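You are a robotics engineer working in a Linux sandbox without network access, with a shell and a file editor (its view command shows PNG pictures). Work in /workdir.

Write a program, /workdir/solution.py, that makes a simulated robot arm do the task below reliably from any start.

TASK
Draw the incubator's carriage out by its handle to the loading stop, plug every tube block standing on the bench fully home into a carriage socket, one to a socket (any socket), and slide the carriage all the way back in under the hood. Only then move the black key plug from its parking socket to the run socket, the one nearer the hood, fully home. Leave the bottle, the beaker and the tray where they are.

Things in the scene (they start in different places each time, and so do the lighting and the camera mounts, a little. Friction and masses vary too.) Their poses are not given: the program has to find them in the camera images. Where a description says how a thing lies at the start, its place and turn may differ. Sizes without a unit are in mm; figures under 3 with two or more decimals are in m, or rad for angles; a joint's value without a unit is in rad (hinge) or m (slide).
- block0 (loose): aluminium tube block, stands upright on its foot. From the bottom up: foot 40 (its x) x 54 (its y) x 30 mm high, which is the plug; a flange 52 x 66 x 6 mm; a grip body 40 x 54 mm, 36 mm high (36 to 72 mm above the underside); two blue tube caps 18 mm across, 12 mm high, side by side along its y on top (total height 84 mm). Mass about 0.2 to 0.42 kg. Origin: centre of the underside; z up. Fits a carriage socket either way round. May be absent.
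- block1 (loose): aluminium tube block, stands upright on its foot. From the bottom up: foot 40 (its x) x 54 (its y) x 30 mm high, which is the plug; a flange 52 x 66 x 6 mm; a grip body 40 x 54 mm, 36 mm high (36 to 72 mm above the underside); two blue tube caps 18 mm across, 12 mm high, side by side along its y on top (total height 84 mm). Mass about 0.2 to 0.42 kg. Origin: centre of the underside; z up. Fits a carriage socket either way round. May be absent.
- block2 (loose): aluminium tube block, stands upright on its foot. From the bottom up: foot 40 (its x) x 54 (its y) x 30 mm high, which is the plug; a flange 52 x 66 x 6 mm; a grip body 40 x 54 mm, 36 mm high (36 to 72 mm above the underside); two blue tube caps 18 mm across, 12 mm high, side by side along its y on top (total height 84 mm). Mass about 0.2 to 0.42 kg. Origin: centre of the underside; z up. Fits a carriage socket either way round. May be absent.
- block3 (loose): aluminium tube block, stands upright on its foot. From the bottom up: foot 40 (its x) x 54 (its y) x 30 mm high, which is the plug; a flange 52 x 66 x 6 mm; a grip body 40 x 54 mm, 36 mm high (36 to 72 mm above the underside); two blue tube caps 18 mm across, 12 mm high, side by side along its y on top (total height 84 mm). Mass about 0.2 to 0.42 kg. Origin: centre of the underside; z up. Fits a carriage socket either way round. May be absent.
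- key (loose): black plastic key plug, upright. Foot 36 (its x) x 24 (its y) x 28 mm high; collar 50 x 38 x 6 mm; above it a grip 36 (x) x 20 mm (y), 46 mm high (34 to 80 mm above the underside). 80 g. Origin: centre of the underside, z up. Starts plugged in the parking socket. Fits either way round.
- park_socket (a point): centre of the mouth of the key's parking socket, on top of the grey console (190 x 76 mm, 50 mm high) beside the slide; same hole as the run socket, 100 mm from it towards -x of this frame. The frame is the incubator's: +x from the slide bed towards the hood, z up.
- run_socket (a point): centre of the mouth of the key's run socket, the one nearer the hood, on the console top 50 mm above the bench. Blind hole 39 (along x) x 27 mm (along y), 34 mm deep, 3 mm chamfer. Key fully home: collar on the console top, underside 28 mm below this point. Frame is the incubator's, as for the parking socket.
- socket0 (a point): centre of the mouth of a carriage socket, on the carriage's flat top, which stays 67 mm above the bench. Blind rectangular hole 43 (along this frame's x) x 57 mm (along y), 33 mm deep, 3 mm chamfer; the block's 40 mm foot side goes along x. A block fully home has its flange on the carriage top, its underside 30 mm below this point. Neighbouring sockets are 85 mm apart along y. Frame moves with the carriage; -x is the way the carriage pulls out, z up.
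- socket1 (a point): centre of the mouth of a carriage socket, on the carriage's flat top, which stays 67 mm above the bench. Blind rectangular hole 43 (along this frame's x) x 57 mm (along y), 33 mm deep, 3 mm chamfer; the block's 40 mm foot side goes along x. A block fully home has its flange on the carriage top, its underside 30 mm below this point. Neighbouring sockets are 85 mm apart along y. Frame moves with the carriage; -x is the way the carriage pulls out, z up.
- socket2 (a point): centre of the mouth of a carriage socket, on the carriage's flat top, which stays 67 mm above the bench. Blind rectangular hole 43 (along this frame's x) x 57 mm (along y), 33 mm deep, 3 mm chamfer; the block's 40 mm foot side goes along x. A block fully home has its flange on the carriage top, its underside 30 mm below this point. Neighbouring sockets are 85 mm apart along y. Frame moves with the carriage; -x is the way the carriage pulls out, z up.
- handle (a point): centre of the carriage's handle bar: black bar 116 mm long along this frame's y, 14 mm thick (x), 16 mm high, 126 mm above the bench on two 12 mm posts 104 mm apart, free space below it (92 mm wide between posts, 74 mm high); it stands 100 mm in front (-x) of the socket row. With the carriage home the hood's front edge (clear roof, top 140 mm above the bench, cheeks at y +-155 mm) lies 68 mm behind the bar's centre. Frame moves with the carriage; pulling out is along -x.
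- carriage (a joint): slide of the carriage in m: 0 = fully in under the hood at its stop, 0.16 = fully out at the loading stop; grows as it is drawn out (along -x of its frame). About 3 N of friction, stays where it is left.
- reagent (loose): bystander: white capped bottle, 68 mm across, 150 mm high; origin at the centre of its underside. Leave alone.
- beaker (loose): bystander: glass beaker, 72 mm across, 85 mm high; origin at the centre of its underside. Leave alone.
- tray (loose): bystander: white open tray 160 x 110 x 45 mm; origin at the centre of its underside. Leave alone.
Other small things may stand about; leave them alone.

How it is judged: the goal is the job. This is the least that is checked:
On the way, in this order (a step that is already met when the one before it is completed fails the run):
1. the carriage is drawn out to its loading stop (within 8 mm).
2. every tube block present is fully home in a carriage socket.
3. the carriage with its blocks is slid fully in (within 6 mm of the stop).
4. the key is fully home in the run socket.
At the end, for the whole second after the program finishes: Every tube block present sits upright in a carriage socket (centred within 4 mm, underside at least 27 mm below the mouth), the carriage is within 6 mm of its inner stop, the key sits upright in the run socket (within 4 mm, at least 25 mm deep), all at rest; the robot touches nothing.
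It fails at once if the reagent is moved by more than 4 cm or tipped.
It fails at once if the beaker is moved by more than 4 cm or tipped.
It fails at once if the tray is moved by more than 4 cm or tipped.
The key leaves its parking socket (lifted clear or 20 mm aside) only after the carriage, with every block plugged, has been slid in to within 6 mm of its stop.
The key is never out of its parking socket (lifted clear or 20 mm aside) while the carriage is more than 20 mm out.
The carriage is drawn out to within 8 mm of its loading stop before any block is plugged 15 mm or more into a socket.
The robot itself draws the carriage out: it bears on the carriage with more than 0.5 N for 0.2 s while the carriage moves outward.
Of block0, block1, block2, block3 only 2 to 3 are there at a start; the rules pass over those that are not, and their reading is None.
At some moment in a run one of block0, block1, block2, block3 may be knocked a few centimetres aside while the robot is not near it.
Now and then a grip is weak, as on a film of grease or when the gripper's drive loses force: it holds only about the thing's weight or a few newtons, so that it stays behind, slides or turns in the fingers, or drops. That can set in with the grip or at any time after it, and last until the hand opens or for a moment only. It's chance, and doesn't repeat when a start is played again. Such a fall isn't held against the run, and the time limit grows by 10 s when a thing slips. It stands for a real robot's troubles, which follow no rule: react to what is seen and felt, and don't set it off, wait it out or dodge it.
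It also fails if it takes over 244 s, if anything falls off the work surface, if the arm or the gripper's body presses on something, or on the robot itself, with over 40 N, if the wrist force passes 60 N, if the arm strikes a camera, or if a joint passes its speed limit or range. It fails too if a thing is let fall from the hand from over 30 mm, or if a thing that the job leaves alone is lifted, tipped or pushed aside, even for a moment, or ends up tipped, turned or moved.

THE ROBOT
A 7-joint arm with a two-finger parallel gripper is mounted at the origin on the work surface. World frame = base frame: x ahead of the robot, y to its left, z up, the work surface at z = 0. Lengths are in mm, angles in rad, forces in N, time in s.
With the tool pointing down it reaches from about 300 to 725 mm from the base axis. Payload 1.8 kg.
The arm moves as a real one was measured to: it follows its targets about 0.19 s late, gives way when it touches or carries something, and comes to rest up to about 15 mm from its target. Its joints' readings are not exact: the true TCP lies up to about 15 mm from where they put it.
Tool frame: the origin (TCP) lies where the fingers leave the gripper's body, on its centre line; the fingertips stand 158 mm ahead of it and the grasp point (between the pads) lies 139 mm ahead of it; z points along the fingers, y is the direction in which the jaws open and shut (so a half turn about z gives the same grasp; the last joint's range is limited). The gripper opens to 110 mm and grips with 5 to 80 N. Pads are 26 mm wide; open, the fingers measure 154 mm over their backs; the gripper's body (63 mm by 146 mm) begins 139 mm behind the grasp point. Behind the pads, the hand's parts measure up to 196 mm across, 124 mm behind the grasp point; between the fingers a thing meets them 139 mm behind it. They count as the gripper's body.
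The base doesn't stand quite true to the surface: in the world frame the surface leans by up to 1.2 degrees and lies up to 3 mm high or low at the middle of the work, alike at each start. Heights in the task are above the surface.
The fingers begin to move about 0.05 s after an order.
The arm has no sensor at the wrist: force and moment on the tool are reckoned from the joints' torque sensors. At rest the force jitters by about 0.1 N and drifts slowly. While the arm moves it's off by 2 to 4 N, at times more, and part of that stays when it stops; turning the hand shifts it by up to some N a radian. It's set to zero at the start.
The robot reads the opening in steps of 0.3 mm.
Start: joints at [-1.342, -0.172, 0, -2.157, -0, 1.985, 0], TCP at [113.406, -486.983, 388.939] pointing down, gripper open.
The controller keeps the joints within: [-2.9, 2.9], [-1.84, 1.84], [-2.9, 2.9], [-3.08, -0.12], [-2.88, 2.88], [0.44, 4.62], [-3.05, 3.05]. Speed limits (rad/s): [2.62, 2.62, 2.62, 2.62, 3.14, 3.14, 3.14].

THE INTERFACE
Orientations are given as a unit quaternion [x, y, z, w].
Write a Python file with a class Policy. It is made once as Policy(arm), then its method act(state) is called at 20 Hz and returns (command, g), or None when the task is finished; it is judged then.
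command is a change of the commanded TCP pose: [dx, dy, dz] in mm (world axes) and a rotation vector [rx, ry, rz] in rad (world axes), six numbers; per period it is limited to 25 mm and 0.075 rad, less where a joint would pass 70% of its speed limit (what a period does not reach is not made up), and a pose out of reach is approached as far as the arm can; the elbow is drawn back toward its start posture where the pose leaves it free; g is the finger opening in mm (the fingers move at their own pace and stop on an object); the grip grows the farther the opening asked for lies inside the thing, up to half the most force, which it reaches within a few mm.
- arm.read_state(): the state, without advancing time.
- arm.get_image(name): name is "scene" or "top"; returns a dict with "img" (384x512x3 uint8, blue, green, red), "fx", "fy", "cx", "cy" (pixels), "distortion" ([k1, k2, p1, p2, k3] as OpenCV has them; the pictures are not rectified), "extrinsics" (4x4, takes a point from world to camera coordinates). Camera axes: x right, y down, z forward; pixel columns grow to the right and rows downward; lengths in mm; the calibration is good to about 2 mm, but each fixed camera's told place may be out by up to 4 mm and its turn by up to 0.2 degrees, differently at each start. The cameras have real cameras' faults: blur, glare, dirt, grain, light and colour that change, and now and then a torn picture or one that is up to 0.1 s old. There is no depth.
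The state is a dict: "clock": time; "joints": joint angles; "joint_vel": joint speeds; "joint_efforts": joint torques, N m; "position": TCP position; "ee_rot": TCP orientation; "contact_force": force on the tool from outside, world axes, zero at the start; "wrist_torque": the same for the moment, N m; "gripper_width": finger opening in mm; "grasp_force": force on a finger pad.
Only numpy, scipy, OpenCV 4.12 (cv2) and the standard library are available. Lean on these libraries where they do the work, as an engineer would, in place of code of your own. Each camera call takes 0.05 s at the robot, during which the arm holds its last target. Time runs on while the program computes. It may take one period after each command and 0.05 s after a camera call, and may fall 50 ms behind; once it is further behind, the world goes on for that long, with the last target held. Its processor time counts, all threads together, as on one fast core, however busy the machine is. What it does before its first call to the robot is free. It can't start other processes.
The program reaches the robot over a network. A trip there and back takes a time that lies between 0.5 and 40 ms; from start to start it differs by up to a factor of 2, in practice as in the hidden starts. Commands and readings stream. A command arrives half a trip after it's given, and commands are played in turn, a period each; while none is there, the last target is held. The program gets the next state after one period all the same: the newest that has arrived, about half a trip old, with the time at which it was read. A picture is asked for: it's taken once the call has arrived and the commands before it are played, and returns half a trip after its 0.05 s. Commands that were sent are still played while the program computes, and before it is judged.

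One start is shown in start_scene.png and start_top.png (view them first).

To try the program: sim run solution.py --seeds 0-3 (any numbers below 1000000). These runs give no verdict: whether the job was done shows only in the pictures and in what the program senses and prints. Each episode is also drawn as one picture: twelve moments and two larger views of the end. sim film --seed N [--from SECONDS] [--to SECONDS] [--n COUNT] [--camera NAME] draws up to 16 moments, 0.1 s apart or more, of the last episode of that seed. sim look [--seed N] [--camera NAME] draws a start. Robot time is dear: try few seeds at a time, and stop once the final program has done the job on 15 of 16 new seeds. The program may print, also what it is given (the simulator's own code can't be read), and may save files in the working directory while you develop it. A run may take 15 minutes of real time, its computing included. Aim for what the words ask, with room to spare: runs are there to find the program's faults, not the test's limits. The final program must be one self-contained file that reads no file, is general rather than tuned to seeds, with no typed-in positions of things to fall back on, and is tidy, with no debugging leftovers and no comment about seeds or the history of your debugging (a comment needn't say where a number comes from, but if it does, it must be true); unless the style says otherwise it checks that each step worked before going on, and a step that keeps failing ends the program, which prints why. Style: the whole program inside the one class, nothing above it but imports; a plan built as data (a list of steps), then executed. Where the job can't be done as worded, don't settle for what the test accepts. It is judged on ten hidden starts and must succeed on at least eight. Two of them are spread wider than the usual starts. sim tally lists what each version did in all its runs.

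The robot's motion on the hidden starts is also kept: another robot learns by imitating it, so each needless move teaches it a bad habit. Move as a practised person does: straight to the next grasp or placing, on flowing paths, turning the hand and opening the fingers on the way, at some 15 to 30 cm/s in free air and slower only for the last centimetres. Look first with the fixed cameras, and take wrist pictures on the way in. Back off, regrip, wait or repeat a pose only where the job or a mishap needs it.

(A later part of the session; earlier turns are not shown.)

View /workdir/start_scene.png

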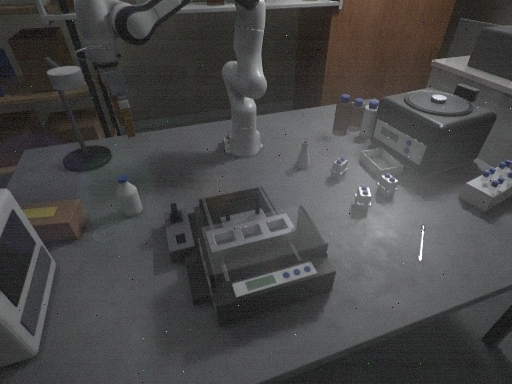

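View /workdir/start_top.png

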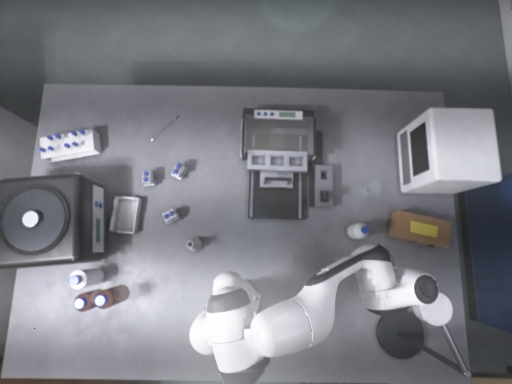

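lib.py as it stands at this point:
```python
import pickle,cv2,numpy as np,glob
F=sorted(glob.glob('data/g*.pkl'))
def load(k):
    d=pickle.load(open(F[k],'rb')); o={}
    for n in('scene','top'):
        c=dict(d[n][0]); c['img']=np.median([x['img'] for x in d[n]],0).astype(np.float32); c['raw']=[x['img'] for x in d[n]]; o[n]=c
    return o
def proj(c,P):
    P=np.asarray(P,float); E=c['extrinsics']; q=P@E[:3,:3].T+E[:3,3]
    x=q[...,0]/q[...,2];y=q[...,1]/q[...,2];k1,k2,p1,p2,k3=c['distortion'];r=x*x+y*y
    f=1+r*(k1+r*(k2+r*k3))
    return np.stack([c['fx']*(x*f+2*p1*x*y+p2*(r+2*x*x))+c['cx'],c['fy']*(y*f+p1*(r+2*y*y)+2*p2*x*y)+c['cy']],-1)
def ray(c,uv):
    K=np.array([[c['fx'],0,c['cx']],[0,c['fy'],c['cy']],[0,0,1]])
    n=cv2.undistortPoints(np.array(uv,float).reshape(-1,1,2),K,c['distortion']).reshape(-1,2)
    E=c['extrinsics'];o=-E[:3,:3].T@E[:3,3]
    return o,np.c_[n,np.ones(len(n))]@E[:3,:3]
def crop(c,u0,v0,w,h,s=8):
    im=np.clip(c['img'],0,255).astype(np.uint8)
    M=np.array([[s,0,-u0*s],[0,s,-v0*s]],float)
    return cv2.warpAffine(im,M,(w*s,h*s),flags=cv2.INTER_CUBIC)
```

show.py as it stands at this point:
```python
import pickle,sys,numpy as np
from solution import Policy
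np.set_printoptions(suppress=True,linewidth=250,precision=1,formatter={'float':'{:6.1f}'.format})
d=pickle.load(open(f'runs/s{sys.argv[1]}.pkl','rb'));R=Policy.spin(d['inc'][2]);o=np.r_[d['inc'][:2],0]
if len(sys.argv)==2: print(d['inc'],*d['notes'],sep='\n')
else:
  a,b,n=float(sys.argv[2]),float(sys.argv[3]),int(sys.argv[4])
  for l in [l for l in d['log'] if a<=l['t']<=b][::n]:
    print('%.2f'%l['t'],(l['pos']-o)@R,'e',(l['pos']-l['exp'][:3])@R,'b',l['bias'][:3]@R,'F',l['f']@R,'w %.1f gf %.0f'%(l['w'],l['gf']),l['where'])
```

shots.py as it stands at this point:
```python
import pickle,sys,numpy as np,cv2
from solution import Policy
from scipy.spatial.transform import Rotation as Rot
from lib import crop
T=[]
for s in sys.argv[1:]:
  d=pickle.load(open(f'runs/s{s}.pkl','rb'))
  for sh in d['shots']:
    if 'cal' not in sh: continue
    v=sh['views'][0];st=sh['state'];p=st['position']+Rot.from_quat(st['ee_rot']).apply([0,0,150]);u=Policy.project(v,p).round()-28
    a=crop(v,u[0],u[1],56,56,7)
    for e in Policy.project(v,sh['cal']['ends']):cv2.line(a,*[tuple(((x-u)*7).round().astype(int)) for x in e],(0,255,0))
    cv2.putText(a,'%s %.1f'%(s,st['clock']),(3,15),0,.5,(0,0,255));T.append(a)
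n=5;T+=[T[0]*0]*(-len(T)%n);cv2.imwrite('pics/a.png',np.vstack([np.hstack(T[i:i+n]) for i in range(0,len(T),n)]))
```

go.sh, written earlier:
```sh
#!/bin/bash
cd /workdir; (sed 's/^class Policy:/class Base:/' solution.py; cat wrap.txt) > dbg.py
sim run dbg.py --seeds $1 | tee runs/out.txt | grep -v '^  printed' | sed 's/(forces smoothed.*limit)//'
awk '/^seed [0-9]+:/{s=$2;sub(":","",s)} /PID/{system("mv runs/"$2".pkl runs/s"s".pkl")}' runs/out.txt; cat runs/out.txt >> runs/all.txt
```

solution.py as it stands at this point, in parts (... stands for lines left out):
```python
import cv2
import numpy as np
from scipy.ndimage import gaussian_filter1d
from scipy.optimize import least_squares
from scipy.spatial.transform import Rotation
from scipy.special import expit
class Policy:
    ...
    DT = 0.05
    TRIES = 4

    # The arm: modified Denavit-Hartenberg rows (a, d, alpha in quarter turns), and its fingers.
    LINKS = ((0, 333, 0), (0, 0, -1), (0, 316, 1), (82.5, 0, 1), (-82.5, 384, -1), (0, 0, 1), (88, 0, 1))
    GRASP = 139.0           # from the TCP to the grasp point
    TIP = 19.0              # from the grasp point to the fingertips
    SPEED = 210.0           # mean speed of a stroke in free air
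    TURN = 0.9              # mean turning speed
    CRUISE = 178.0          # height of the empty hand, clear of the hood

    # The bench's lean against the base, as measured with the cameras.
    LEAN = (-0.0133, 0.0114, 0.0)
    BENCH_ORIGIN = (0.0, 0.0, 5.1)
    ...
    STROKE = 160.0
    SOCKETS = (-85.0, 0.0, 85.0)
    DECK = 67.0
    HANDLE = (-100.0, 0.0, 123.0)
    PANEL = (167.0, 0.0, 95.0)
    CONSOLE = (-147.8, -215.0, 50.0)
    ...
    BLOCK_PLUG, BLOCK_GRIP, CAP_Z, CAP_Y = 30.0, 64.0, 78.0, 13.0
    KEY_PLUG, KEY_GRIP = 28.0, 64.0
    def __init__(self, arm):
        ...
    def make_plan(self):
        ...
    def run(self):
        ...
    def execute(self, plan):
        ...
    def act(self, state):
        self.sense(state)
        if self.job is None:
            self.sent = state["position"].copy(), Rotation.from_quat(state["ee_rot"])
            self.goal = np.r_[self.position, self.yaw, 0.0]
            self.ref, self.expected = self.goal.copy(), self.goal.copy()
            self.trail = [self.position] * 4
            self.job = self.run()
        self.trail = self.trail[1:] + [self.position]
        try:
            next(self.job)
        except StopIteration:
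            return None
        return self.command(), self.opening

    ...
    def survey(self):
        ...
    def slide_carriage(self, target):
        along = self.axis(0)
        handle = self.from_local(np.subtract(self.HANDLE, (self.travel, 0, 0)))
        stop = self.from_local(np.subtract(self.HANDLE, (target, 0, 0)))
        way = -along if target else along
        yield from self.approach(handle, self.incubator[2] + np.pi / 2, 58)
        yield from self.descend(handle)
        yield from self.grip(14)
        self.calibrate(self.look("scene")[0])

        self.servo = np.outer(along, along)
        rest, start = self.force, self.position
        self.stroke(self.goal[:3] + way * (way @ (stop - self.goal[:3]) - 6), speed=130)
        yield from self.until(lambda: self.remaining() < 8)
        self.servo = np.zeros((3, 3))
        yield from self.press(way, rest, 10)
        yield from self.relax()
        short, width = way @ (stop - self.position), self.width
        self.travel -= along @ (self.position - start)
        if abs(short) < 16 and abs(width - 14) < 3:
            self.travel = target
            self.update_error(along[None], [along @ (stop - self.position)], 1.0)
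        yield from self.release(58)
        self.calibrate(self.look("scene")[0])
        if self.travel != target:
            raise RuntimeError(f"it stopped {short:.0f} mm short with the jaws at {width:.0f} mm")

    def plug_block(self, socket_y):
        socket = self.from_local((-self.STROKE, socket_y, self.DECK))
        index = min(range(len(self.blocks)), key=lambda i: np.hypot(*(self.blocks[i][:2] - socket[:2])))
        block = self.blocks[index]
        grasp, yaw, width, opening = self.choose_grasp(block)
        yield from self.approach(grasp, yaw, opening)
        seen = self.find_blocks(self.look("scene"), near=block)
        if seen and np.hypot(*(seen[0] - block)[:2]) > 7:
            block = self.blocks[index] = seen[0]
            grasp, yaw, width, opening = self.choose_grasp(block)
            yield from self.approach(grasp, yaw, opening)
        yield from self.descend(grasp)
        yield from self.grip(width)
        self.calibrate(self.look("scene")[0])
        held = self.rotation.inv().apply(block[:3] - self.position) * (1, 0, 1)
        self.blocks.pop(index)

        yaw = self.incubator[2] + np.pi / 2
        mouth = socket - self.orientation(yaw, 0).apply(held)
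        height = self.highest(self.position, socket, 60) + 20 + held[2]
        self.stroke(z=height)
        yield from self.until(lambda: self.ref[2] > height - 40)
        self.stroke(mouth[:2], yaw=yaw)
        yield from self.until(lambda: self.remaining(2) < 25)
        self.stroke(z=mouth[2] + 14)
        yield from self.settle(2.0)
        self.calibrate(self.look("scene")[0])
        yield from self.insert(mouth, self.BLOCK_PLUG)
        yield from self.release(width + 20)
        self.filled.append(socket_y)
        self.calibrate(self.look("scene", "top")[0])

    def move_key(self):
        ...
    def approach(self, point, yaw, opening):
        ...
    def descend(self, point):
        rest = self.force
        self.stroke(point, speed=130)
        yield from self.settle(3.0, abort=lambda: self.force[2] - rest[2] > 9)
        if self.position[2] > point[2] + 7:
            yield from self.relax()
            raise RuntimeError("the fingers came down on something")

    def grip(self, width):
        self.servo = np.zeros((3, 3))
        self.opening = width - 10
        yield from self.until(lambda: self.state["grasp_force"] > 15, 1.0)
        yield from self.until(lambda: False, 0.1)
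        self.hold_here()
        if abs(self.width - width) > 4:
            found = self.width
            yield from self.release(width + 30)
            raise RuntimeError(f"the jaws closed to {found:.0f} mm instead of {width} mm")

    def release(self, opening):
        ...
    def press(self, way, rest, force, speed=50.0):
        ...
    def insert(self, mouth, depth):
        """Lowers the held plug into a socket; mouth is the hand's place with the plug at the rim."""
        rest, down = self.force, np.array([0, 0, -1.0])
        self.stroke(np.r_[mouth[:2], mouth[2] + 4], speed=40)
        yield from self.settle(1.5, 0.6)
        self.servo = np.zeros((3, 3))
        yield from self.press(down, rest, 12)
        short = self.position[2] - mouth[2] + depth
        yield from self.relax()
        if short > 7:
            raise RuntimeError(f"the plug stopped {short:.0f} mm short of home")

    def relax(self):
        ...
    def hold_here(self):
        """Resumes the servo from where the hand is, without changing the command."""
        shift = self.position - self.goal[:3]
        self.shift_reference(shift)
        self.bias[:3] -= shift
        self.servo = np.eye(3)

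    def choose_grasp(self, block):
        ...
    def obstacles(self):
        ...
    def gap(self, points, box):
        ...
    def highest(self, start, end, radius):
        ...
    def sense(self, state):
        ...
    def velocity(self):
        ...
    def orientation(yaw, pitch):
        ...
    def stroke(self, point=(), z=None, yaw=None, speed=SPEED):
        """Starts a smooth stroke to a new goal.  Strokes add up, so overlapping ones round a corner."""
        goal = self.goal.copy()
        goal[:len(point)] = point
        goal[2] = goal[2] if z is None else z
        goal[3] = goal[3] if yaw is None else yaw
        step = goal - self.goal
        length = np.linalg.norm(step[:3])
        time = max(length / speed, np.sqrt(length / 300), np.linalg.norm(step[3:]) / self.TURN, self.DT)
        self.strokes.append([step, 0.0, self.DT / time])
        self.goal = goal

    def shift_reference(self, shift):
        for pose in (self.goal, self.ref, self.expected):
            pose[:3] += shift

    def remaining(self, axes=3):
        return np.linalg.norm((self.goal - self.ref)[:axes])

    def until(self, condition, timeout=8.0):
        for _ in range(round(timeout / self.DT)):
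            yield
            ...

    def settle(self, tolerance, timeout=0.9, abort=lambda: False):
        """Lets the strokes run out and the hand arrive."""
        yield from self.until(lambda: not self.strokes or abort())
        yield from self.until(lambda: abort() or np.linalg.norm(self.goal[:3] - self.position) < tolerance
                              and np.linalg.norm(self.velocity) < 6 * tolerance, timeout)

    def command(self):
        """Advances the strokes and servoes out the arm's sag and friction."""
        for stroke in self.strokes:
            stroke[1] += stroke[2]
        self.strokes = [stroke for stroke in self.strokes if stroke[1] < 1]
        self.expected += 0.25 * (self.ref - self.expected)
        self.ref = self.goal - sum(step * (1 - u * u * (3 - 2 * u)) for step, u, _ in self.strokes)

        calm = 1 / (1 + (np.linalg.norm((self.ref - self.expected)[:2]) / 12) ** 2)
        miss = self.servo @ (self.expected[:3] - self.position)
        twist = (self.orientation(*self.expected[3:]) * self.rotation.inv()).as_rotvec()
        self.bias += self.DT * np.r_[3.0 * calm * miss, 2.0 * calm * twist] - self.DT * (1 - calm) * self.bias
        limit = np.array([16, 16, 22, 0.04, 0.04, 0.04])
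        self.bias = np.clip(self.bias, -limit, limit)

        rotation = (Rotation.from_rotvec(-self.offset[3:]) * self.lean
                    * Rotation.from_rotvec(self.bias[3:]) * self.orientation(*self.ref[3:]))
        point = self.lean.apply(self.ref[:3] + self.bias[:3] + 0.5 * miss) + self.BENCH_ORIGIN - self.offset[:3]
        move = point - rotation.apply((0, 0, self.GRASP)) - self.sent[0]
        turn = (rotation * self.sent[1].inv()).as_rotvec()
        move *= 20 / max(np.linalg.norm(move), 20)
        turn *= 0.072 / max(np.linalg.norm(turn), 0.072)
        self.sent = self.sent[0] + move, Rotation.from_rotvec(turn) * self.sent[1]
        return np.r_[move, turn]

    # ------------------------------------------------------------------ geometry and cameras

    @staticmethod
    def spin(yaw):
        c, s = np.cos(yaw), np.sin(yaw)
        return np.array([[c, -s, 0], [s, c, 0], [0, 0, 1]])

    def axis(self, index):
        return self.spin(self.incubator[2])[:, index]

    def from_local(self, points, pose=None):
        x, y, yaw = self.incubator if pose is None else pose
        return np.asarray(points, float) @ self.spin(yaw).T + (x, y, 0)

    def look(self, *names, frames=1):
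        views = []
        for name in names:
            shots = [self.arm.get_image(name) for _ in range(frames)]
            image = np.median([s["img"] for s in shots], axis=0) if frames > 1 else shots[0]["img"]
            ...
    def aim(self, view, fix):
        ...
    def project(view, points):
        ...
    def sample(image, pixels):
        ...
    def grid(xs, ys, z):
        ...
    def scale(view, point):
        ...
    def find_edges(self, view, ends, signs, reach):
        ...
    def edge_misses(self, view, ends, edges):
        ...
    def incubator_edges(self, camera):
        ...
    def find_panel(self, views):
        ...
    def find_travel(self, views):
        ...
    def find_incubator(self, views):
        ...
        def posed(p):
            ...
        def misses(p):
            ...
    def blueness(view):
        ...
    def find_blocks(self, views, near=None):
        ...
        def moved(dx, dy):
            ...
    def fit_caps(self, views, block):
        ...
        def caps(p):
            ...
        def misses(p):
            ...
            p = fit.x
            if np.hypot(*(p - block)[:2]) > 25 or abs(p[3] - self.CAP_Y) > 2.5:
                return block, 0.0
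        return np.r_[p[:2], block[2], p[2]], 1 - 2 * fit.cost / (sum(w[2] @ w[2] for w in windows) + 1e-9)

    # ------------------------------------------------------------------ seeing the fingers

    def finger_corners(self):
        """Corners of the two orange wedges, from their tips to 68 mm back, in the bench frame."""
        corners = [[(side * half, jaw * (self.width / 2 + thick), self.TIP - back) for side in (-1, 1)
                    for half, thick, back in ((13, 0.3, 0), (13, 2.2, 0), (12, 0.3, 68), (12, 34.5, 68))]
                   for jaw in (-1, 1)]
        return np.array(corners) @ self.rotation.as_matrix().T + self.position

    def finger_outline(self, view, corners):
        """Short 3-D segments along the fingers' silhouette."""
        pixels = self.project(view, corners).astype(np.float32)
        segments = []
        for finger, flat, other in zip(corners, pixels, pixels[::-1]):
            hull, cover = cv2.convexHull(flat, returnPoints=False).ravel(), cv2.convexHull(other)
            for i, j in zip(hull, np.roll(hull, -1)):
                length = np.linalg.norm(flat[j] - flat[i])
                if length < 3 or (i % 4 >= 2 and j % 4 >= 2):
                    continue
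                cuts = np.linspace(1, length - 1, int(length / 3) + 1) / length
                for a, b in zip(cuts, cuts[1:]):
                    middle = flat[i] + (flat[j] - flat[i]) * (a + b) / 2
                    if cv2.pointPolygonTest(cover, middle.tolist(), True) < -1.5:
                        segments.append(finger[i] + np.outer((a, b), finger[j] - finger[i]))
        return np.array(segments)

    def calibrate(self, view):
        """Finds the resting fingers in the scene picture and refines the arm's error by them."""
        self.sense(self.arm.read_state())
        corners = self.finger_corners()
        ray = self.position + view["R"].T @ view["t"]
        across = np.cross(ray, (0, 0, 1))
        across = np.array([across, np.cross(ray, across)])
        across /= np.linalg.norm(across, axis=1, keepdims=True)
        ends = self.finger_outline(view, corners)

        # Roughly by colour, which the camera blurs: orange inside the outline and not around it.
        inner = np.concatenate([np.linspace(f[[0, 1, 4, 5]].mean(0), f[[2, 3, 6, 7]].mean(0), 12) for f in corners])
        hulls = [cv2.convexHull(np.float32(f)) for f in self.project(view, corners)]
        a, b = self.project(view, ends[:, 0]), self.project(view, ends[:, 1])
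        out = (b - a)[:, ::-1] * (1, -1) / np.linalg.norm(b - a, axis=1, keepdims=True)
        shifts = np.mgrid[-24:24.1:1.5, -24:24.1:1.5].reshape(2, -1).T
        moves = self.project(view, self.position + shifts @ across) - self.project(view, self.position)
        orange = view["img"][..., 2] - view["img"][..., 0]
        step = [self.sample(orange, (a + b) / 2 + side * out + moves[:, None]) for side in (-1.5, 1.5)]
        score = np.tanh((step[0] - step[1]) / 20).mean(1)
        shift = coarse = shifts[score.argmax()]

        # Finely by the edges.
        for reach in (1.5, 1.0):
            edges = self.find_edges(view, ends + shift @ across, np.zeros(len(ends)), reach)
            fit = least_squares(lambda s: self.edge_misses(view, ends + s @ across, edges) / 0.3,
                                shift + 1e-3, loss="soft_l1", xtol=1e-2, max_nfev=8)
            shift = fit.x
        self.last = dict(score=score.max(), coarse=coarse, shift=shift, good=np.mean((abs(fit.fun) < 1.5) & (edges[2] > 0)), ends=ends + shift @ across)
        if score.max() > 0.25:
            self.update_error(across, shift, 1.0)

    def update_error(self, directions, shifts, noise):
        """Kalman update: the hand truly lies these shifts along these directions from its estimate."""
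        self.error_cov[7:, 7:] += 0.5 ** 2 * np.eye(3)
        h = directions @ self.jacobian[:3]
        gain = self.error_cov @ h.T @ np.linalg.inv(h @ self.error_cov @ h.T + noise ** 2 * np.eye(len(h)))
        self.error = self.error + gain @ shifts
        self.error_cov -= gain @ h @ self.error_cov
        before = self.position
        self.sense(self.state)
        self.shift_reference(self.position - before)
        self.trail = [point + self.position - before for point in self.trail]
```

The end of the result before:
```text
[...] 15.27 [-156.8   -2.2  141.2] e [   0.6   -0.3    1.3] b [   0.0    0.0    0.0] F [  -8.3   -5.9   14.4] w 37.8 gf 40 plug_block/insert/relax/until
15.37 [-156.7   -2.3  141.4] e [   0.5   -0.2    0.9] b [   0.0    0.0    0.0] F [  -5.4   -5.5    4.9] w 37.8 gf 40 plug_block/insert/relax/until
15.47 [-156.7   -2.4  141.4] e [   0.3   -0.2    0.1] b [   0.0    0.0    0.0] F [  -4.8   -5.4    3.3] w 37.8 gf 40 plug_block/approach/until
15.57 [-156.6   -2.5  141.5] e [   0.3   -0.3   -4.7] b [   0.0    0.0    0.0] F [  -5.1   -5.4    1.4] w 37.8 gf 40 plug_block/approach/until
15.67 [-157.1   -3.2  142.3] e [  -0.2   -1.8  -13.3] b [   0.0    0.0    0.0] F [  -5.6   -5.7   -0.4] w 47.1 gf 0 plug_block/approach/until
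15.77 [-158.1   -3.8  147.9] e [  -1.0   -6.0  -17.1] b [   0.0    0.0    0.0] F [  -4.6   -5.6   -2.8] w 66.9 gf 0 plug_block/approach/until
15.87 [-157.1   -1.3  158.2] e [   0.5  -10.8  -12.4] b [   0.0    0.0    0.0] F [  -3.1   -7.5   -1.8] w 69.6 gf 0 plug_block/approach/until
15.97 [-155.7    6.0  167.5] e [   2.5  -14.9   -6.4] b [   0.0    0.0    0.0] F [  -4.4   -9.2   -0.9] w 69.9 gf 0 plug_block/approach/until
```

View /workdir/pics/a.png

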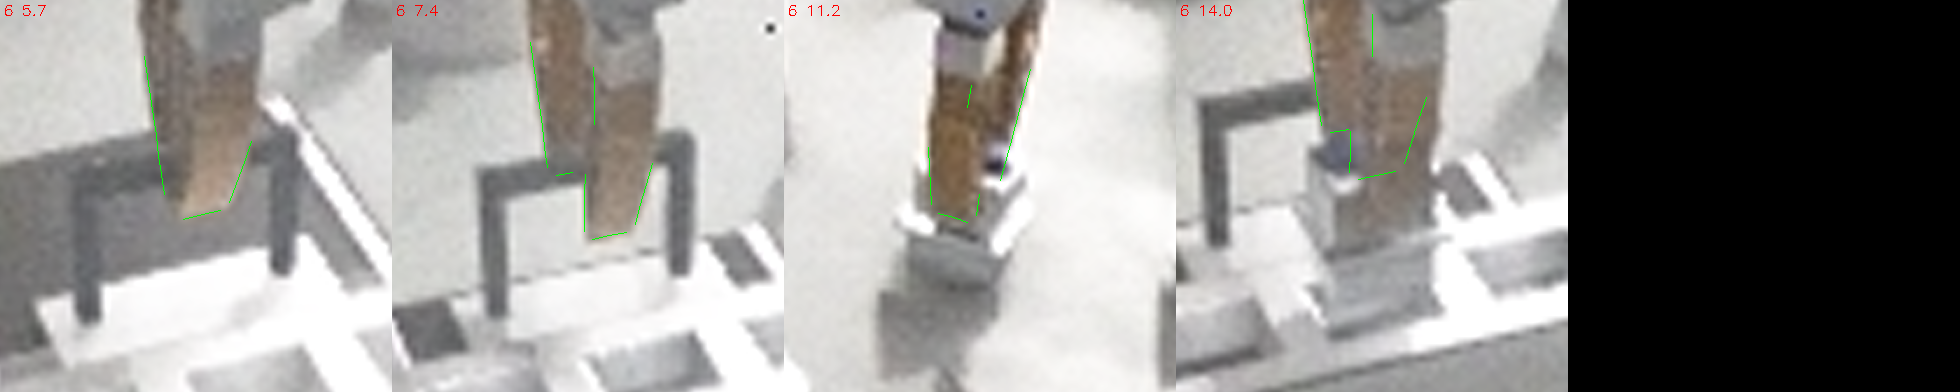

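```bash
cd /workdir; cat > sid.py <<'E'
from lib import *
from scipy.optimize import least_squares
from scipy.spatial.transform import Rotation as Rot
log,pics=pickle.load(open(glob.glob('data/e1_*')[0],'rb'))
t=np.array([l[0]['clock'] for l in log]);U=np.array([l[1] for l in log])-[0,0,139];X=np.array([l[0]['position']+Rot.from_quat(l[0]['ee_rot']).apply([0,0,139]) for l in log])
# time each command was issued: next state's clock less one period
ti=np.r_[t[1:]-.05,t[-1]]
T=np.arange(0,t[-1],.005);m=(t>1)&~((t>27.5)&(t<31))
def sim(p,a):
    w,z,d,f,b=p;u=np.interp(T-d,ti,U[:,a]).tolist();x=u[0];v=0;o=[]
    for uu in u:
        v+=.005*(w*w*(uu+b-x)-2*z*w*v);k=.005*w*w*f;v=0 if abs(v)<k else v-k*(1 if v>0 else -1);x+=.005*v;o.append(x)
    return np.interp(t,T,o)
for a in range(3):
    s=least_squares(lambda p:(sim(p,a)-X[:,a])[m],[9,.7,.04,3,0],diff_step=1e-2,loss='soft_l1');print(a,s.x.round(3),np.std(s.fun))
E
python3 sid.py
```

```text
0 [17.868  0.268  0.264  2.848  1.592] 3.396411093462319
1 [9.231 0.734 0.063 3.559 0.194] 3.0875716034742746
2 [15.562  0.51   0.194  0.833 -2.445] 1.5093723700674821
```

```bash
cd /workdir; cat >> sid.py <<'E'
np.set_printoptions(suppress=True,linewidth=200,precision=2)
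for a in range(3):
    A=np.array([np.interp(t-k*.05,ti,U[:,a]) for k in range(18)]).T
    v=np.gradient(X[:,a],t);A=np.c_[A[:,:-1]-A[:,-1:],np.ones(len(t))];y=X[:,a]-np.interp(t-17*.05,ti,U[:,a])
    D=np.diff(np.eye(18)[:17],2,axis=0)*30
    h=np.linalg.lstsq(np.r_[A[m],D],np.r_[y[m],np.zeros(len(D))])[0];print(a,np.cumsum(h[:17]),np.std((A@h-y)[m]))
    for d in(.02,.1,.15):
        s=least_squares(lambda p:(sim(p,a)-X[:,a])[m],[9,.6,d,3,0],diff_step=1e-2,loss='soft_l1');print(a,s.x.round(3),np.std(s.fun),s.cost)
for i in np.where((t>22.1)&(t<23.9)|(t>5.4)&(t<6.7)|(t>29.6)&(t<30.6))[0]:print('%.2f'%ti[i],U[i],X[i],log[i][0]['contact_force'][2])
E
python3 sid.py
```

```text
0 [17.868  0.268  0.264  2.848  1.592] 3.396411093462319
1 [9.231 0.734 0.063 3.559 0.194] 3.0875716034742746
2 [15.562  0.51   0.194  0.833 -2.445] 1.5093723700674821
0 [0.14 0.18 0.17 0.18 0.25 0.39 0.56 0.73 0.85 0.93 0.97 1.   1.01 1.01 0.97 0.87 0.69] 3.7835741971025874
0 [17.47  0.28  0.26  2.83  1.58] 3.396745384480612 1333.8503265980767
0 [20.13  0.22  0.27  2.82  1.58] 3.390728682175891 1323.9189181001261
0 [16.63  0.29  0.26  2.9   1.58] 3.3957404110214906 1336.9126566202133
1 [0.03 0.06 0.12 0.21 0.34 0.5  0.68 0.84 0.97 1.06 1.12 1.15 1.14 1.11 1.04 0.93 0.77] 3.2867279985551834
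1 [9.46 0.74 0.07 3.52 0.2 ] 3.0847660852612724 1203.5604334889747
1 [9.13 0.73 0.06 3.58 0.19] 3.0887298201678077 1203.6029937020653
1 [9.16 0.73 0.06 3.57 0.2 ] 3.088358961791724 1203.593985996197
2 [-0.11 -0.13 -0.06  0.09  0.31  0.54  0.77  0.94  1.06  1.11  1.11  1.09  1.05  1.02  0.99  0.97  0.95] 1.6496239561912078
2 [15.37  0.52  0.19  0.83 -2.44] 1.5094925487373467 444.12755641021005
2 [13.89  0.55  0.18  0.87 -2.47] 1.5115686017589407 446.54693422175785
2 [10.88  0.46  0.17  0.67 -2.38] 1.546979157419033 441.89952341622705
5.41 [480. -60. 219.] [473.13 -55.97 217.21] -0.5209732865667254
5.46 [480. -60. 219.] [473.12 -55.97 217.2 ] -0.3845461083344274
5.83 [477.78 -60.   216.78] [473.12 -55.98 217.2 ] -0.4440229647372736
5.88 [472.22 -60.   211.22] [473.1  -55.94 217.16] -0.27429740257330654
5.92 [465. -60. 204.] [473.09 -55.94 217.15] -0.24319954199259522
5.98 [457.78 -60.   196.78] [473.06 -55.96 217.06] -0.17751978428461085
6.03 [452.22 -60.   191.22] [472.71 -56.03 216.39] 1.0458348686497843
6.08 [450. -60. 189.] [471.74 -56.24 214.06] 2.325470078004097
6.12 [450. -60. 189.] [469.63 -56.54 209.58] 2.610544221769384
6.17 [450. -60. 189.] [466.18 -56.86 203.46] 1.2358874634851074
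6.23 [450. -60. 189.] [461.92 -57.1  196.89] 0.5124594673514862
6.28 [450. -60. 189.] [457.79 -57.2  191.14] 0.3909524812952636
6.33 [450. -60. 189.] [454.53 -57.2  186.91] 0.015043936344072861
6.38 [450. -60. 189.] [452.38 -57.14 184.35] -0.20786558039398206
6.42 [450. -60. 189.] [451.2  -57.04 183.21] -0.059684579374357005
6.48 [450. -60. 189.] [450.74 -56.92 183.12] 0.14915717017062813
6.53 [450. -60. 189.] [450.68 -56.8  183.66] -0.3025466096665114
6.58 [450. -60. 189.] [450.86 -56.71 184.49] -0.509682371838084
6.62 [450. -60. 189.] [451.15 -56.66 185.36] -0.8389754523209707
6.67 [450. -60. 189.] [451.38 -56.64 186.09] -1.1660096458031304
22.13 [600. 330. 169.] [598.03 329.48 166.8 ] 0.6037488873257728
22.18 [600. 330. 169.] [598.08 329.4  166.76] 0.5103984650674003
22.23 [600. 330. 169.] [598.14 329.29 166.73] 0.7469931127599835
22.28 [600. 330. 169.] [598.22 329.16 166.69] 0.558345618161197
22.65 [600.   330.   167.76] [598.32 329.   166.67] 0.698420137130537
22.70 [600.   330.   164.27] [598.71 328.45 166.64] 0.34631573497172274
22.75 [600.   330.   158.85] [598.72 328.43 166.64] 0.25283907147627904
22.80 [600.   330.   151.81] [598.73 328.36 166.54] 0.7469970491708985
22.85 [600.   330.   143.49] [598.69 328.19 166.06] 1.140737984495018
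22.90 [600.  330.  134.2] [598.49 327.92 164.8 ] 1.9443618568581549
22.95 [600.   330.   124.26] [598.02 327.53 162.37] 2.5334338077151473
23.00 [600. 330. 114.] [597.49 327.15 158.5 ] 3.439574311901013
23.05 [600.   330.   103.74] [597.47 327.11 152.95] 3.8088971808435415
23.10 [600.  330.   93.8] [597.72 327.28 145.61] 2.630396352027673
23.15 [600.   330.    84.51] [597.97 327.48 136.62] 2.3243543923814642
23.20 [600.   330.    76.19] [598.07 327.64 126.36] 3.0260298090885476
23.25 [600.   330.    69.15] [598.03 327.74 115.3 ] 2.8526948072097773
23.30 [600.   330.    63.73] [597.84 327.75 103.94] 1.3132955846556662
23.35 [600.   330.    60.24] [597.57 327.69  92.83] 1.419671365309736
23.40 [600. 330.  59.] [597.26 327.59  82.45] 1.4756717209325867
23.45 [600. 330.  59.] [596.97 327.47  73.23] 0.8134242894117796
23.50 [600. 330.  59.] [596.74 327.35  65.55] -0.015816642779376
23.55 [600. 330.  59.] [596.61 327.24  59.73] -0.5182086628920983
23.60 [600. 330.  59.] [596.64 327.19  55.96] 0.527101866465409
23.65 [600. 330.  59.] [596.84 327.18  54.06] 0.8655091354786966
23.70 [600. 330.  59.] [597.11 327.19  53.66] 1.312208042347363
23.75 [600. 330.  59.] [597.5  327.33  53.84] 1.5968559326950291
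23.80 [600. 330.  59.] [597.86 327.5   53.94] 1.452120006226058
23.85 [600. 330.  59.] [598.03 327.54  53.97] 1.322789195067804
29.61 [600.   330.    -6.25] [599.19 326.47  18.66] 15.581925146396767
29.66 [600.   330.    -6.25] [599.19 326.48  18.67] 15.580052027784028
30.02 [600.   330.    -5.49] [599.19 326.48  18.67] 15.712516303947913
30.07 [600.  330.   -3.3] [599.19 326.47  18.66] 15.66688182636522
30.12 [600.   330.     0.21] [599.19 326.48  18.66] 15.58423703552487
30.18 [600.   330.     4.92] [599.19 326.48  18.66] 15.69054468954895
30.22 [600.  330.   10.7] [599.19 326.48  18.66] 15.603991997832985
30.27 [600.   330.    17.44] [599.23 326.51  18.77] 14.7708932738872
30.32 [600.   330.    25.02] [599.35 326.58  19.07] 11.374430931965342
30.38 [600.   330.    33.31] [599.47 326.64  19.37] 8.6164932929132
30.43 [600.   330.    42.21] [599.62 326.73  19.76] 5.308823858959327
30.47 [600.   330.    51.58] [599.86 326.86  20.34] 1.0851907081888061
30.52 [600.   330.    61.31] [600.32 327.1   21.35] -0.3828162366464426
30.57 [600.   330.    71.28] [601.33 327.6   23.56] -1.4222754049540618
```

```bash
cd /workdir; cat > ed.py <<'E'
import re
def sub(name,new):
    global s
    m=re.search(r'\n    (@\w+\n    )?def '+name+r'\(.*?(?=\n\n    (def |@|# ---)|\Z)',s,re.S);assert m,name
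    s=s[:m.start()]+'\n'+new.strip('\n')+s[m.end():]
    if not s.endswith('\n'):s+='\n'
def rep(a,b,n=1):
    global s
    assert s.count(a)>=1 and (n==0 or s.count(a)==n),(a,s.count(a));s=s.replace(a,b)
def save():open('solution.py','w').write(s)
s=open('solution.py').read()
E
cat > p1.py <<'E'
from ed import *
rep('''            self.ref, self.expected = self.goal.copy(), self.goal.copy()
''','''            self.ref = self.goal.copy()
            self.orders = np.tile(np.r_[self.position, 0, 0, self.yaw], (2, 1))
            self.model, self.model_rate, self.model_time = self.orders[0].copy(), np.zeros(6), state["clock"]
''')
sub('command','''
    def command(self):
        """Advances the strokes, and cancels the arm's sag and friction.

        A model of the arm (a delay and a second-order lag) is fed the same orders; what the arm
        does differently is the disturbance, and the bias follows its opposite while the hand is slow.
        """
        for stroke in self.strokes:
            stroke[1] += stroke[2]
        self.strokes = [stroke for stroke in self.strokes if stroke[1] < 1]
        self.ref = self.goal - sum(step * (1 - u * u * (3 - 2 * u)) for step, u, _ in self.strokes)

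        for _ in range(min(round((self.state["clock"] - self.model_time) / self.DT), 20)):
            for _ in range(5):
                self.model_rate += 0.01 * (90 * (self.orders[0] - self.model) - 13 * self.model_rate)
                self.model += 0.01 * self.model_rate
            self.orders[0] = self.orders[1]
        self.model_time = self.state["clock"]
        modelled = Rotation.from_rotvec(np.r_[self.model[3:5], 0]) * self.orientation(self.model[5], 0)
        wanted = np.r_[self.model[:3] - self.position, (modelled * self.rotation.inv()).as_rotvec()]
        across, down, turn = np.hypot(*self.model_rate[:2]), abs(self.model_rate[2]), abs(self.model_rate[5])
        flat, steep = (1 / (1 + (np.hypot(across, share * down) / 60) ** 2) for share in (0.3, 1))
        change = (wanted - self.bias) * np.r_[0.3 * flat, 0.3 * flat, 0.3 * steep, 0.2 * flat, 0.2 * flat,
                                              0.2 * flat / (1 + (turn / 0.2) ** 2)]
        limit = np.array([16, 16, 22, 0.04, 0.04, 0.04])
        self.bias = np.clip(self.bias + np.r_[self.servo @ change[:3], change[3:]], -limit, limit)
        lean = self.ref[4] * self.spin(self.ref[3])[:2, 1]
        self.orders[1] = order = np.r_[self.ref[:3], lean, self.ref[3]] + self.bias

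        rotation = (Rotation.from_rotvec(-self.offset[3:]) * self.lean
                    * Rotation.from_rotvec(np.r_[order[3:5], 0]) * self.orientation(order[5], 0))
        point = self.lean.apply(order[:3]) + self.BENCH_ORIGIN - self.offset[:3]
        move = point - rotation.apply((0, 0, self.GRASP)) - self.sent[0]
        turn = (rotation * self.sent[1].inv()).as_rotvec()
        move *= 20 / max(np.linalg.norm(move), 20)
        turn *= 0.072 / max(np.linalg.norm(turn), 0.072)
        self.sent = self.sent[0] + move, Rotation.from_rotvec(turn) * self.sent[1]
        return np.r_[move, turn]
''')
rep('''    def shift_reference(self, shift):
        for pose in (self.goal, self.ref, self.expected):
            pose[:3] += shift

''','')
rep('''        self.shift_reference(self.position - before)
        self.trail = [point + self.position - before for point in self.trail]
''','''        for pose in (self.goal, self.ref, self.model, *self.orders, *self.trail):
            pose[:3] += self.position - before
''')
rep('before = self.position\n','before = self.position.copy()\n')
rep('[self.position] * 4','[self.position.copy() for _ in range(3)]')
rep('self.trail[1:] + [self.position]','self.trail[1:] + [self.position.copy()]')
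rep('np.sqrt(length / 300)','np.sqrt(length / 180)')
sub('relax','''
    def relax(self, way):
        """Takes off the load with which the hand is pressing along a direction."""
        self.strokes = []
        self.servo = np.zeros((3, 3))
        self.goal[:3] += way * (way @ (self.position - self.goal[:3]))
        self.bias[:3] -= way * (way @ self.bias[:3])
        yield from self.until(lambda: False, 0.2)
''')
rep('''        self.shift_reference(shift)
        self.bias[:3] -= shift''','''        self.goal[:3] += shift
        self.ref[:3] += shift
        self.bias[:3] -= shift''')
rep('''rest, 10)
        yield from self.relax()''','''rest, 10)
        yield from self.relax(way)''')
rep('self.relax()','self.relax(self.DOWN)',0)
rep("    TRIES = 4\n","    TRIES = 4\n    DOWN = np.array([0, 0, -1.0])\n")
rep("rest, down = self.force, np.array([0, 0, -1.0])","rest = self.force");rep("self.press(down","self.press(self.DOWN")
rep("self.goal[:3]) - 6)","self.goal[:3]) - 10)")
rep("abs(width - 14) < 3","abs(width - 12) < 3");rep("abs(self.width - width) > 4","abs(self.width + 2 - width) > 4")
rep("self.settle(3.0, abort","self.settle(4.0, abort")
rep('''        yield from self.grip(width)
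        self.calibrate(self.look("scene")[0])
        held = self.rotation.inv().apply(block[:3] - self.position) * (1, 0, 1)
''','''        yield from self.grip(width)
        self.calibrate(self.look("scene")[0], (27, 20, 8))
        held = self.rotation.inv().apply(block[:3] - self.position) * (1, 0, 1)
        self.bias[2] += 5
''')
rep('''        self.calibrate(self.look("scene")[0])
        yield from self.insert(mouth, self.BLOCK_PLUG)''','''        self.calibrate(self.look("scene")[0], (27, 20, 8))
        self.note('held', held) if hasattr(self, 'note') else 0
        yield from self.insert(mouth, self.BLOCK_PLUG)''')
rep('''        self.calibrate(self.look("scene", "top")[0])''','''        self.calibrate(self.look("scene", "top")[0], (27, 20, 8))''')
rep('''        self.calibrate(self.look("scene")[0])
        mouth = self''','''        self.calibrate(self.look("scene")[0], (10, 18, 16))
        mouth = self''')
rep('''        self.calibrate(self.look("scene")[0])
        yield from self.insert(mouth, self.KEY''','''        self.calibrate(self.look("scene")[0], (10, 18, 16))
        yield from self.insert(mouth, self.KEY''')
rep('''self.calibrate(self.look("scene")[0])''','''self.calibrate(self.look("scene")[0], (58, 7, 11))''',0)
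sub('finger_corners','''
    def hand_points(self, points):
        """Bench points of points given in the tool's axes about the grasp point."""
        return np.asarray(points, float) @ self.rotation.as_matrix().T + self.position

    def finger_corners(self, sections):
        """Corners of a piece of each finger; a section is (half width, thickness, back from the tip)."""
        return self.hand_points([[(side * half, jaw * (self.width / 2 + 0.3 + y), self.TIP - back)
                                  for half, thick, back in sections for side in (-1, 1) for y in (0, thick)]
                                 for jaw in (-1, 1)])

    def paint(self, view, shapes, corner, size):
        """How much convex shapes cover each pixel of a square window; later shapes hide earlier ones."""
        canvas = np.zeros((4 * size, 4 * size), np.float32)
        for points, value in shapes:
            fine = (self.project(view, points) - corner + 0.5) * 4 - 0.5
            cv2.fillConvexPoly(canvas, cv2.convexHull(np.int32(np.round(fine * 8))), value, shift=3)
        return cv2.resize(canvas, (size, size), interpolation=cv2.INTER_AREA)
''')
sub('finger_outline','''
    def finger_outline(self, view, finger, covers):
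        """Short 3-D segments along a finger's silhouette, where none of the covers overlaps it."""
        flat = np.float32(self.project(view, finger))
        hull = cv2.convexHull(flat, returnPoints=False).ravel()
        covers = [cv2.convexHull(np.float32(self.project(view, cover))) for cover in covers]
        segments = []
        for i, j in zip(hull, np.roll(hull, -1)):
            length = np.linalg.norm(flat[j] - flat[i])
            if length < 3 or min(i, j) >= 4:
                continue
            cuts = np.linspace(0.7, length - 0.7, max(int(length / 2.2), 1) + 1) / length
            for a, b in zip(cuts, cuts[1:]):
                middle = flat[i] + (flat[j] - flat[i]) * (a + b) / 2
                if all(cv2.pointPolygonTest(cover, middle.tolist(), True) < -1.5 for cover in covers):
                    segments.append(finger[i] + np.outer((a, b), finger[j] - finger[i]))
        return segments
''')
sub('calibrate','''
    def calibrate(self, view, between):
        """Finds the resting fingers in the scene picture and refines the arm's error by them.

        between is the thing between the fingers: its half sizes across and along the jaws, and how
        far its top stands above the grasp point.
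        """
        self.sense(self.arm.read_state())
        ray = self.position + view["R"].T @ view["t"]
        across = np.cross(ray, (0, 0, 1))
        across = np.array([across, np.cross(ray, across)])
        across /= np.linalg.norm(across, axis=1, keepdims=True)
        order = slice(None, None, 1 if ray @ self.rotation.apply((0, 1, 0)) > 0 else -1)
        near, far = self.finger_corners(self.WEDGE)[order]
        roots = self.finger_corners(self.ROOT)
        half_x, half_y, top = between
        thing = self.hand_points([(x, y, z) for x in (-half_x, half_x) for y in (-half_y, half_y)
                                  for z in (-top, 5 if half_y < 10 else 30)])
        h = across @ self.jacobian[:3]
        doubt = np.linalg.inv(h @ self.error_cov @ h.T + 2.0 ** 2 * np.eye(2))

        # Roughly by the orange, which the camera blurs.
        centre = self.project(view, self.position)
        corner, size, reach = centre.round() - 28, 56, 9
        template = cv2.GaussianBlur(self.paint(view, [(far, 1), (thing, 0), (near, 1)], corner, size), (0, 0), 1.3)
        mask = cv2.dilate(self.paint(view, [(far, 1), (near, 1)], corner, size), np.ones((11, 11))) > 0
        mask &= cv2.dilate(self.paint(view, [(root, 1) for root in roots], corner, size), np.ones((5, 5))) == 0
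        patch = cv2.getRectSubPix(view["img"], (size + 2 * reach,) * 2, (corner + (size - 1) / 2).tolist())
        orange = patch[..., 2] - patch[..., 0]
        orange -= np.median(orange)
        orange = np.clip(orange, 0, 0.6 * np.percentile(orange, 97))
        match = np.nan_to_num(cv2.matchTemplate(orange, template, cv2.TM_CCOEFF_NORMED, mask=np.float32(mask)))
        match = cv2.resize(match, None, fx=3, fy=3, interpolation=cv2.INTER_CUBIC)
        per_mm = self.project(view, self.position + across) - centre
        shifts = ((np.indices(match.shape)[::-1].reshape(2, -1).T - 1) / 3 - reach) @ np.linalg.inv(per_mm)
        best = (match.ravel() - 0.01 * (shifts @ doubt * shifts).sum(1)).argmax()
        shift = coarse = shifts[best]

        # Finely by the edges.
        ends = np.array(self.finger_outline(view, near, [far, *roots])
                        + self.finger_outline(view, far, [near, thing, *roots]))
        for reach in (1.5, 1.0):
            edges = self.find_edges(view, ends + shift @ across, np.zeros(len(ends)), reach)
            fit = least_squares(lambda s: np.r_[self.edge_misses(view, ends + s @ across, edges) / 0.4,
                                                (s - coarse) / 3], shift, loss="soft_l1", xtol=1e-2, max_nfev=6)
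            shift = fit.x
        noise = np.linalg.inv(fit.jac.T @ fit.jac) + 0.7 ** 2 * np.eye(2)
        self.last = dict(score=match.ravel()[best], coarse=coarse, shift=shift, sd=np.sqrt(np.diag(noise)), good=np.mean((abs(fit.fun[:-2]) < 1.5) & (edges[2] > 0)), ends=ends + shift @ across)
        if match.ravel()[best] > 0.6 and shift @ doubt @ shift < 16:
            self.update_error(across, shift, noise)
''')
rep("noise ** 2 * np.eye(len(h))","noise")
rep('''    SPEED = 210''','''    WEDGE = ((13, 1.9, 0), (12, 34.2, 68))      # sections of a finger's orange wedge
    ROOT = ((13, 36, 70), (16, 43, 150))        # and of the rest of it
    SPEED = 210''')
save()
E
python3 p1.py; sed -i "s/exp=s.expected.copy()/exp=s.model[:3]-s.bias[:3]/; s/l\['shift'\],'off'/l['shift'],'sd',l['sd'],'off'/" wrap.txt; ./go.sh 6;  python3 show.py 6; python3 shots.py 6
```

View /workdir/pics/a.png

```text
seed 6: ran (26.44 s, 1.17 s of it while the program computed)
  peaks : {'wrist_N': 36.68, 'joint_speed': 0.47}
    15.5 s, plug block 1: the plug stopped 29 mm short of home
    25.1 s, plug block 1: the plug stopped 32 mm short of home
    Traceback (most recent call last):
      File "/workdir/dbg.py", line 760, in act
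        try: r=super().act(st)
               ~~~~~~~~~~~^^^^
      File "/workdir/dbg.py", line 107, in act
        next(self.job)
        ~~~~^^^^^^^^^^
      File "/workdir/dbg.py", line 78, in run
        if (yield from self.execute(self.make_plan())):
            ^^^^^^^^^^^^^^^^^^^^^^^^^^^^^^^^^^^^^^^^^
      File "/workdir/dbg.py", line 86, in execute
        yield from action(*arguments)
      File "/workdir/dbg.py", line 151, in plug_block
        index = min(range(len(self.blocks)), key=lambda i: np.hypot(*(self.blocks[i][:2] - socket[:2])))
    ValueError: min() iterable argument is empty
    PID 15960 dq [ 4.5 12.6 -0.4 -8.3  4.2 -9.2 -0. ] [0.8 1.9 1.5]
seed 6 drawn, picture: /workdir/pics/film_21_6.png
1 run
[ 628.4  -57.2   -0.0]
6.18 cal score 0.94 good 1.00 [ 2.2 -0. ] [ 3.2 -1.1] sd [0.9 1.2] off [0.9 3.  1. ] local [-135.5    2.8  124.7] v [ 0.1  0.2 -0. ] w 11.7 cpu 0.035
7.58 touch [-9.5]
7.93 cal score 0.95 good 1.00 [1.2 0. ] [-0.  -1.6] sd [0.8 1.1] off [-8.2  5.2 -4.8] local [-259.7    1.9  118.2] v [ -1.7 -15.7   0.2] w 57.7 cpu 0.033
11.18 cal score 0.96 good 0.82 [-1.3  0.2] [-1.9  2.9] sd [1.  1.3] off [-10.8  -0.6  -5.9] local [-261.2  313.3   60.6] v [-0.6  0.7 -0.3] w 38.1 cpu 0.025
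13.99 cal score 0.91 good 0.80 [ 1.1 -3.4] [-0.5  1.5] sd [0.9 1.1] off [-8.1  5.5 -7.2] local [-158.6    1.5  140.5] v [ 6.5 -8.1 -1.1] w 38.1 cpu 0.040
13.99 held [-2.1  0.  60.6]
19.89 cal score 0.88 good 0.67 [-1.5 -1. ] [-1.9  5.4] sd [1.5 1.2] off [ -9.9  -2.4 -10.6] local [-175.5  438.2   57.1] v [ 1.8 -3.6 -1.2] w 37.8 cpu 0.036
23.34 cal score 0.86 good 0.60 [-0.1 -3.4] [ 0.6 -0.2] sd [0.9 1.5] off [-8.5  4.7 -9. ] local [-160.8   43.3  145. ] v [  2.3  10.7 -13.8] w 37.8 cpu 0.025
23.34 held [-1.6 -0.  57. ]
```

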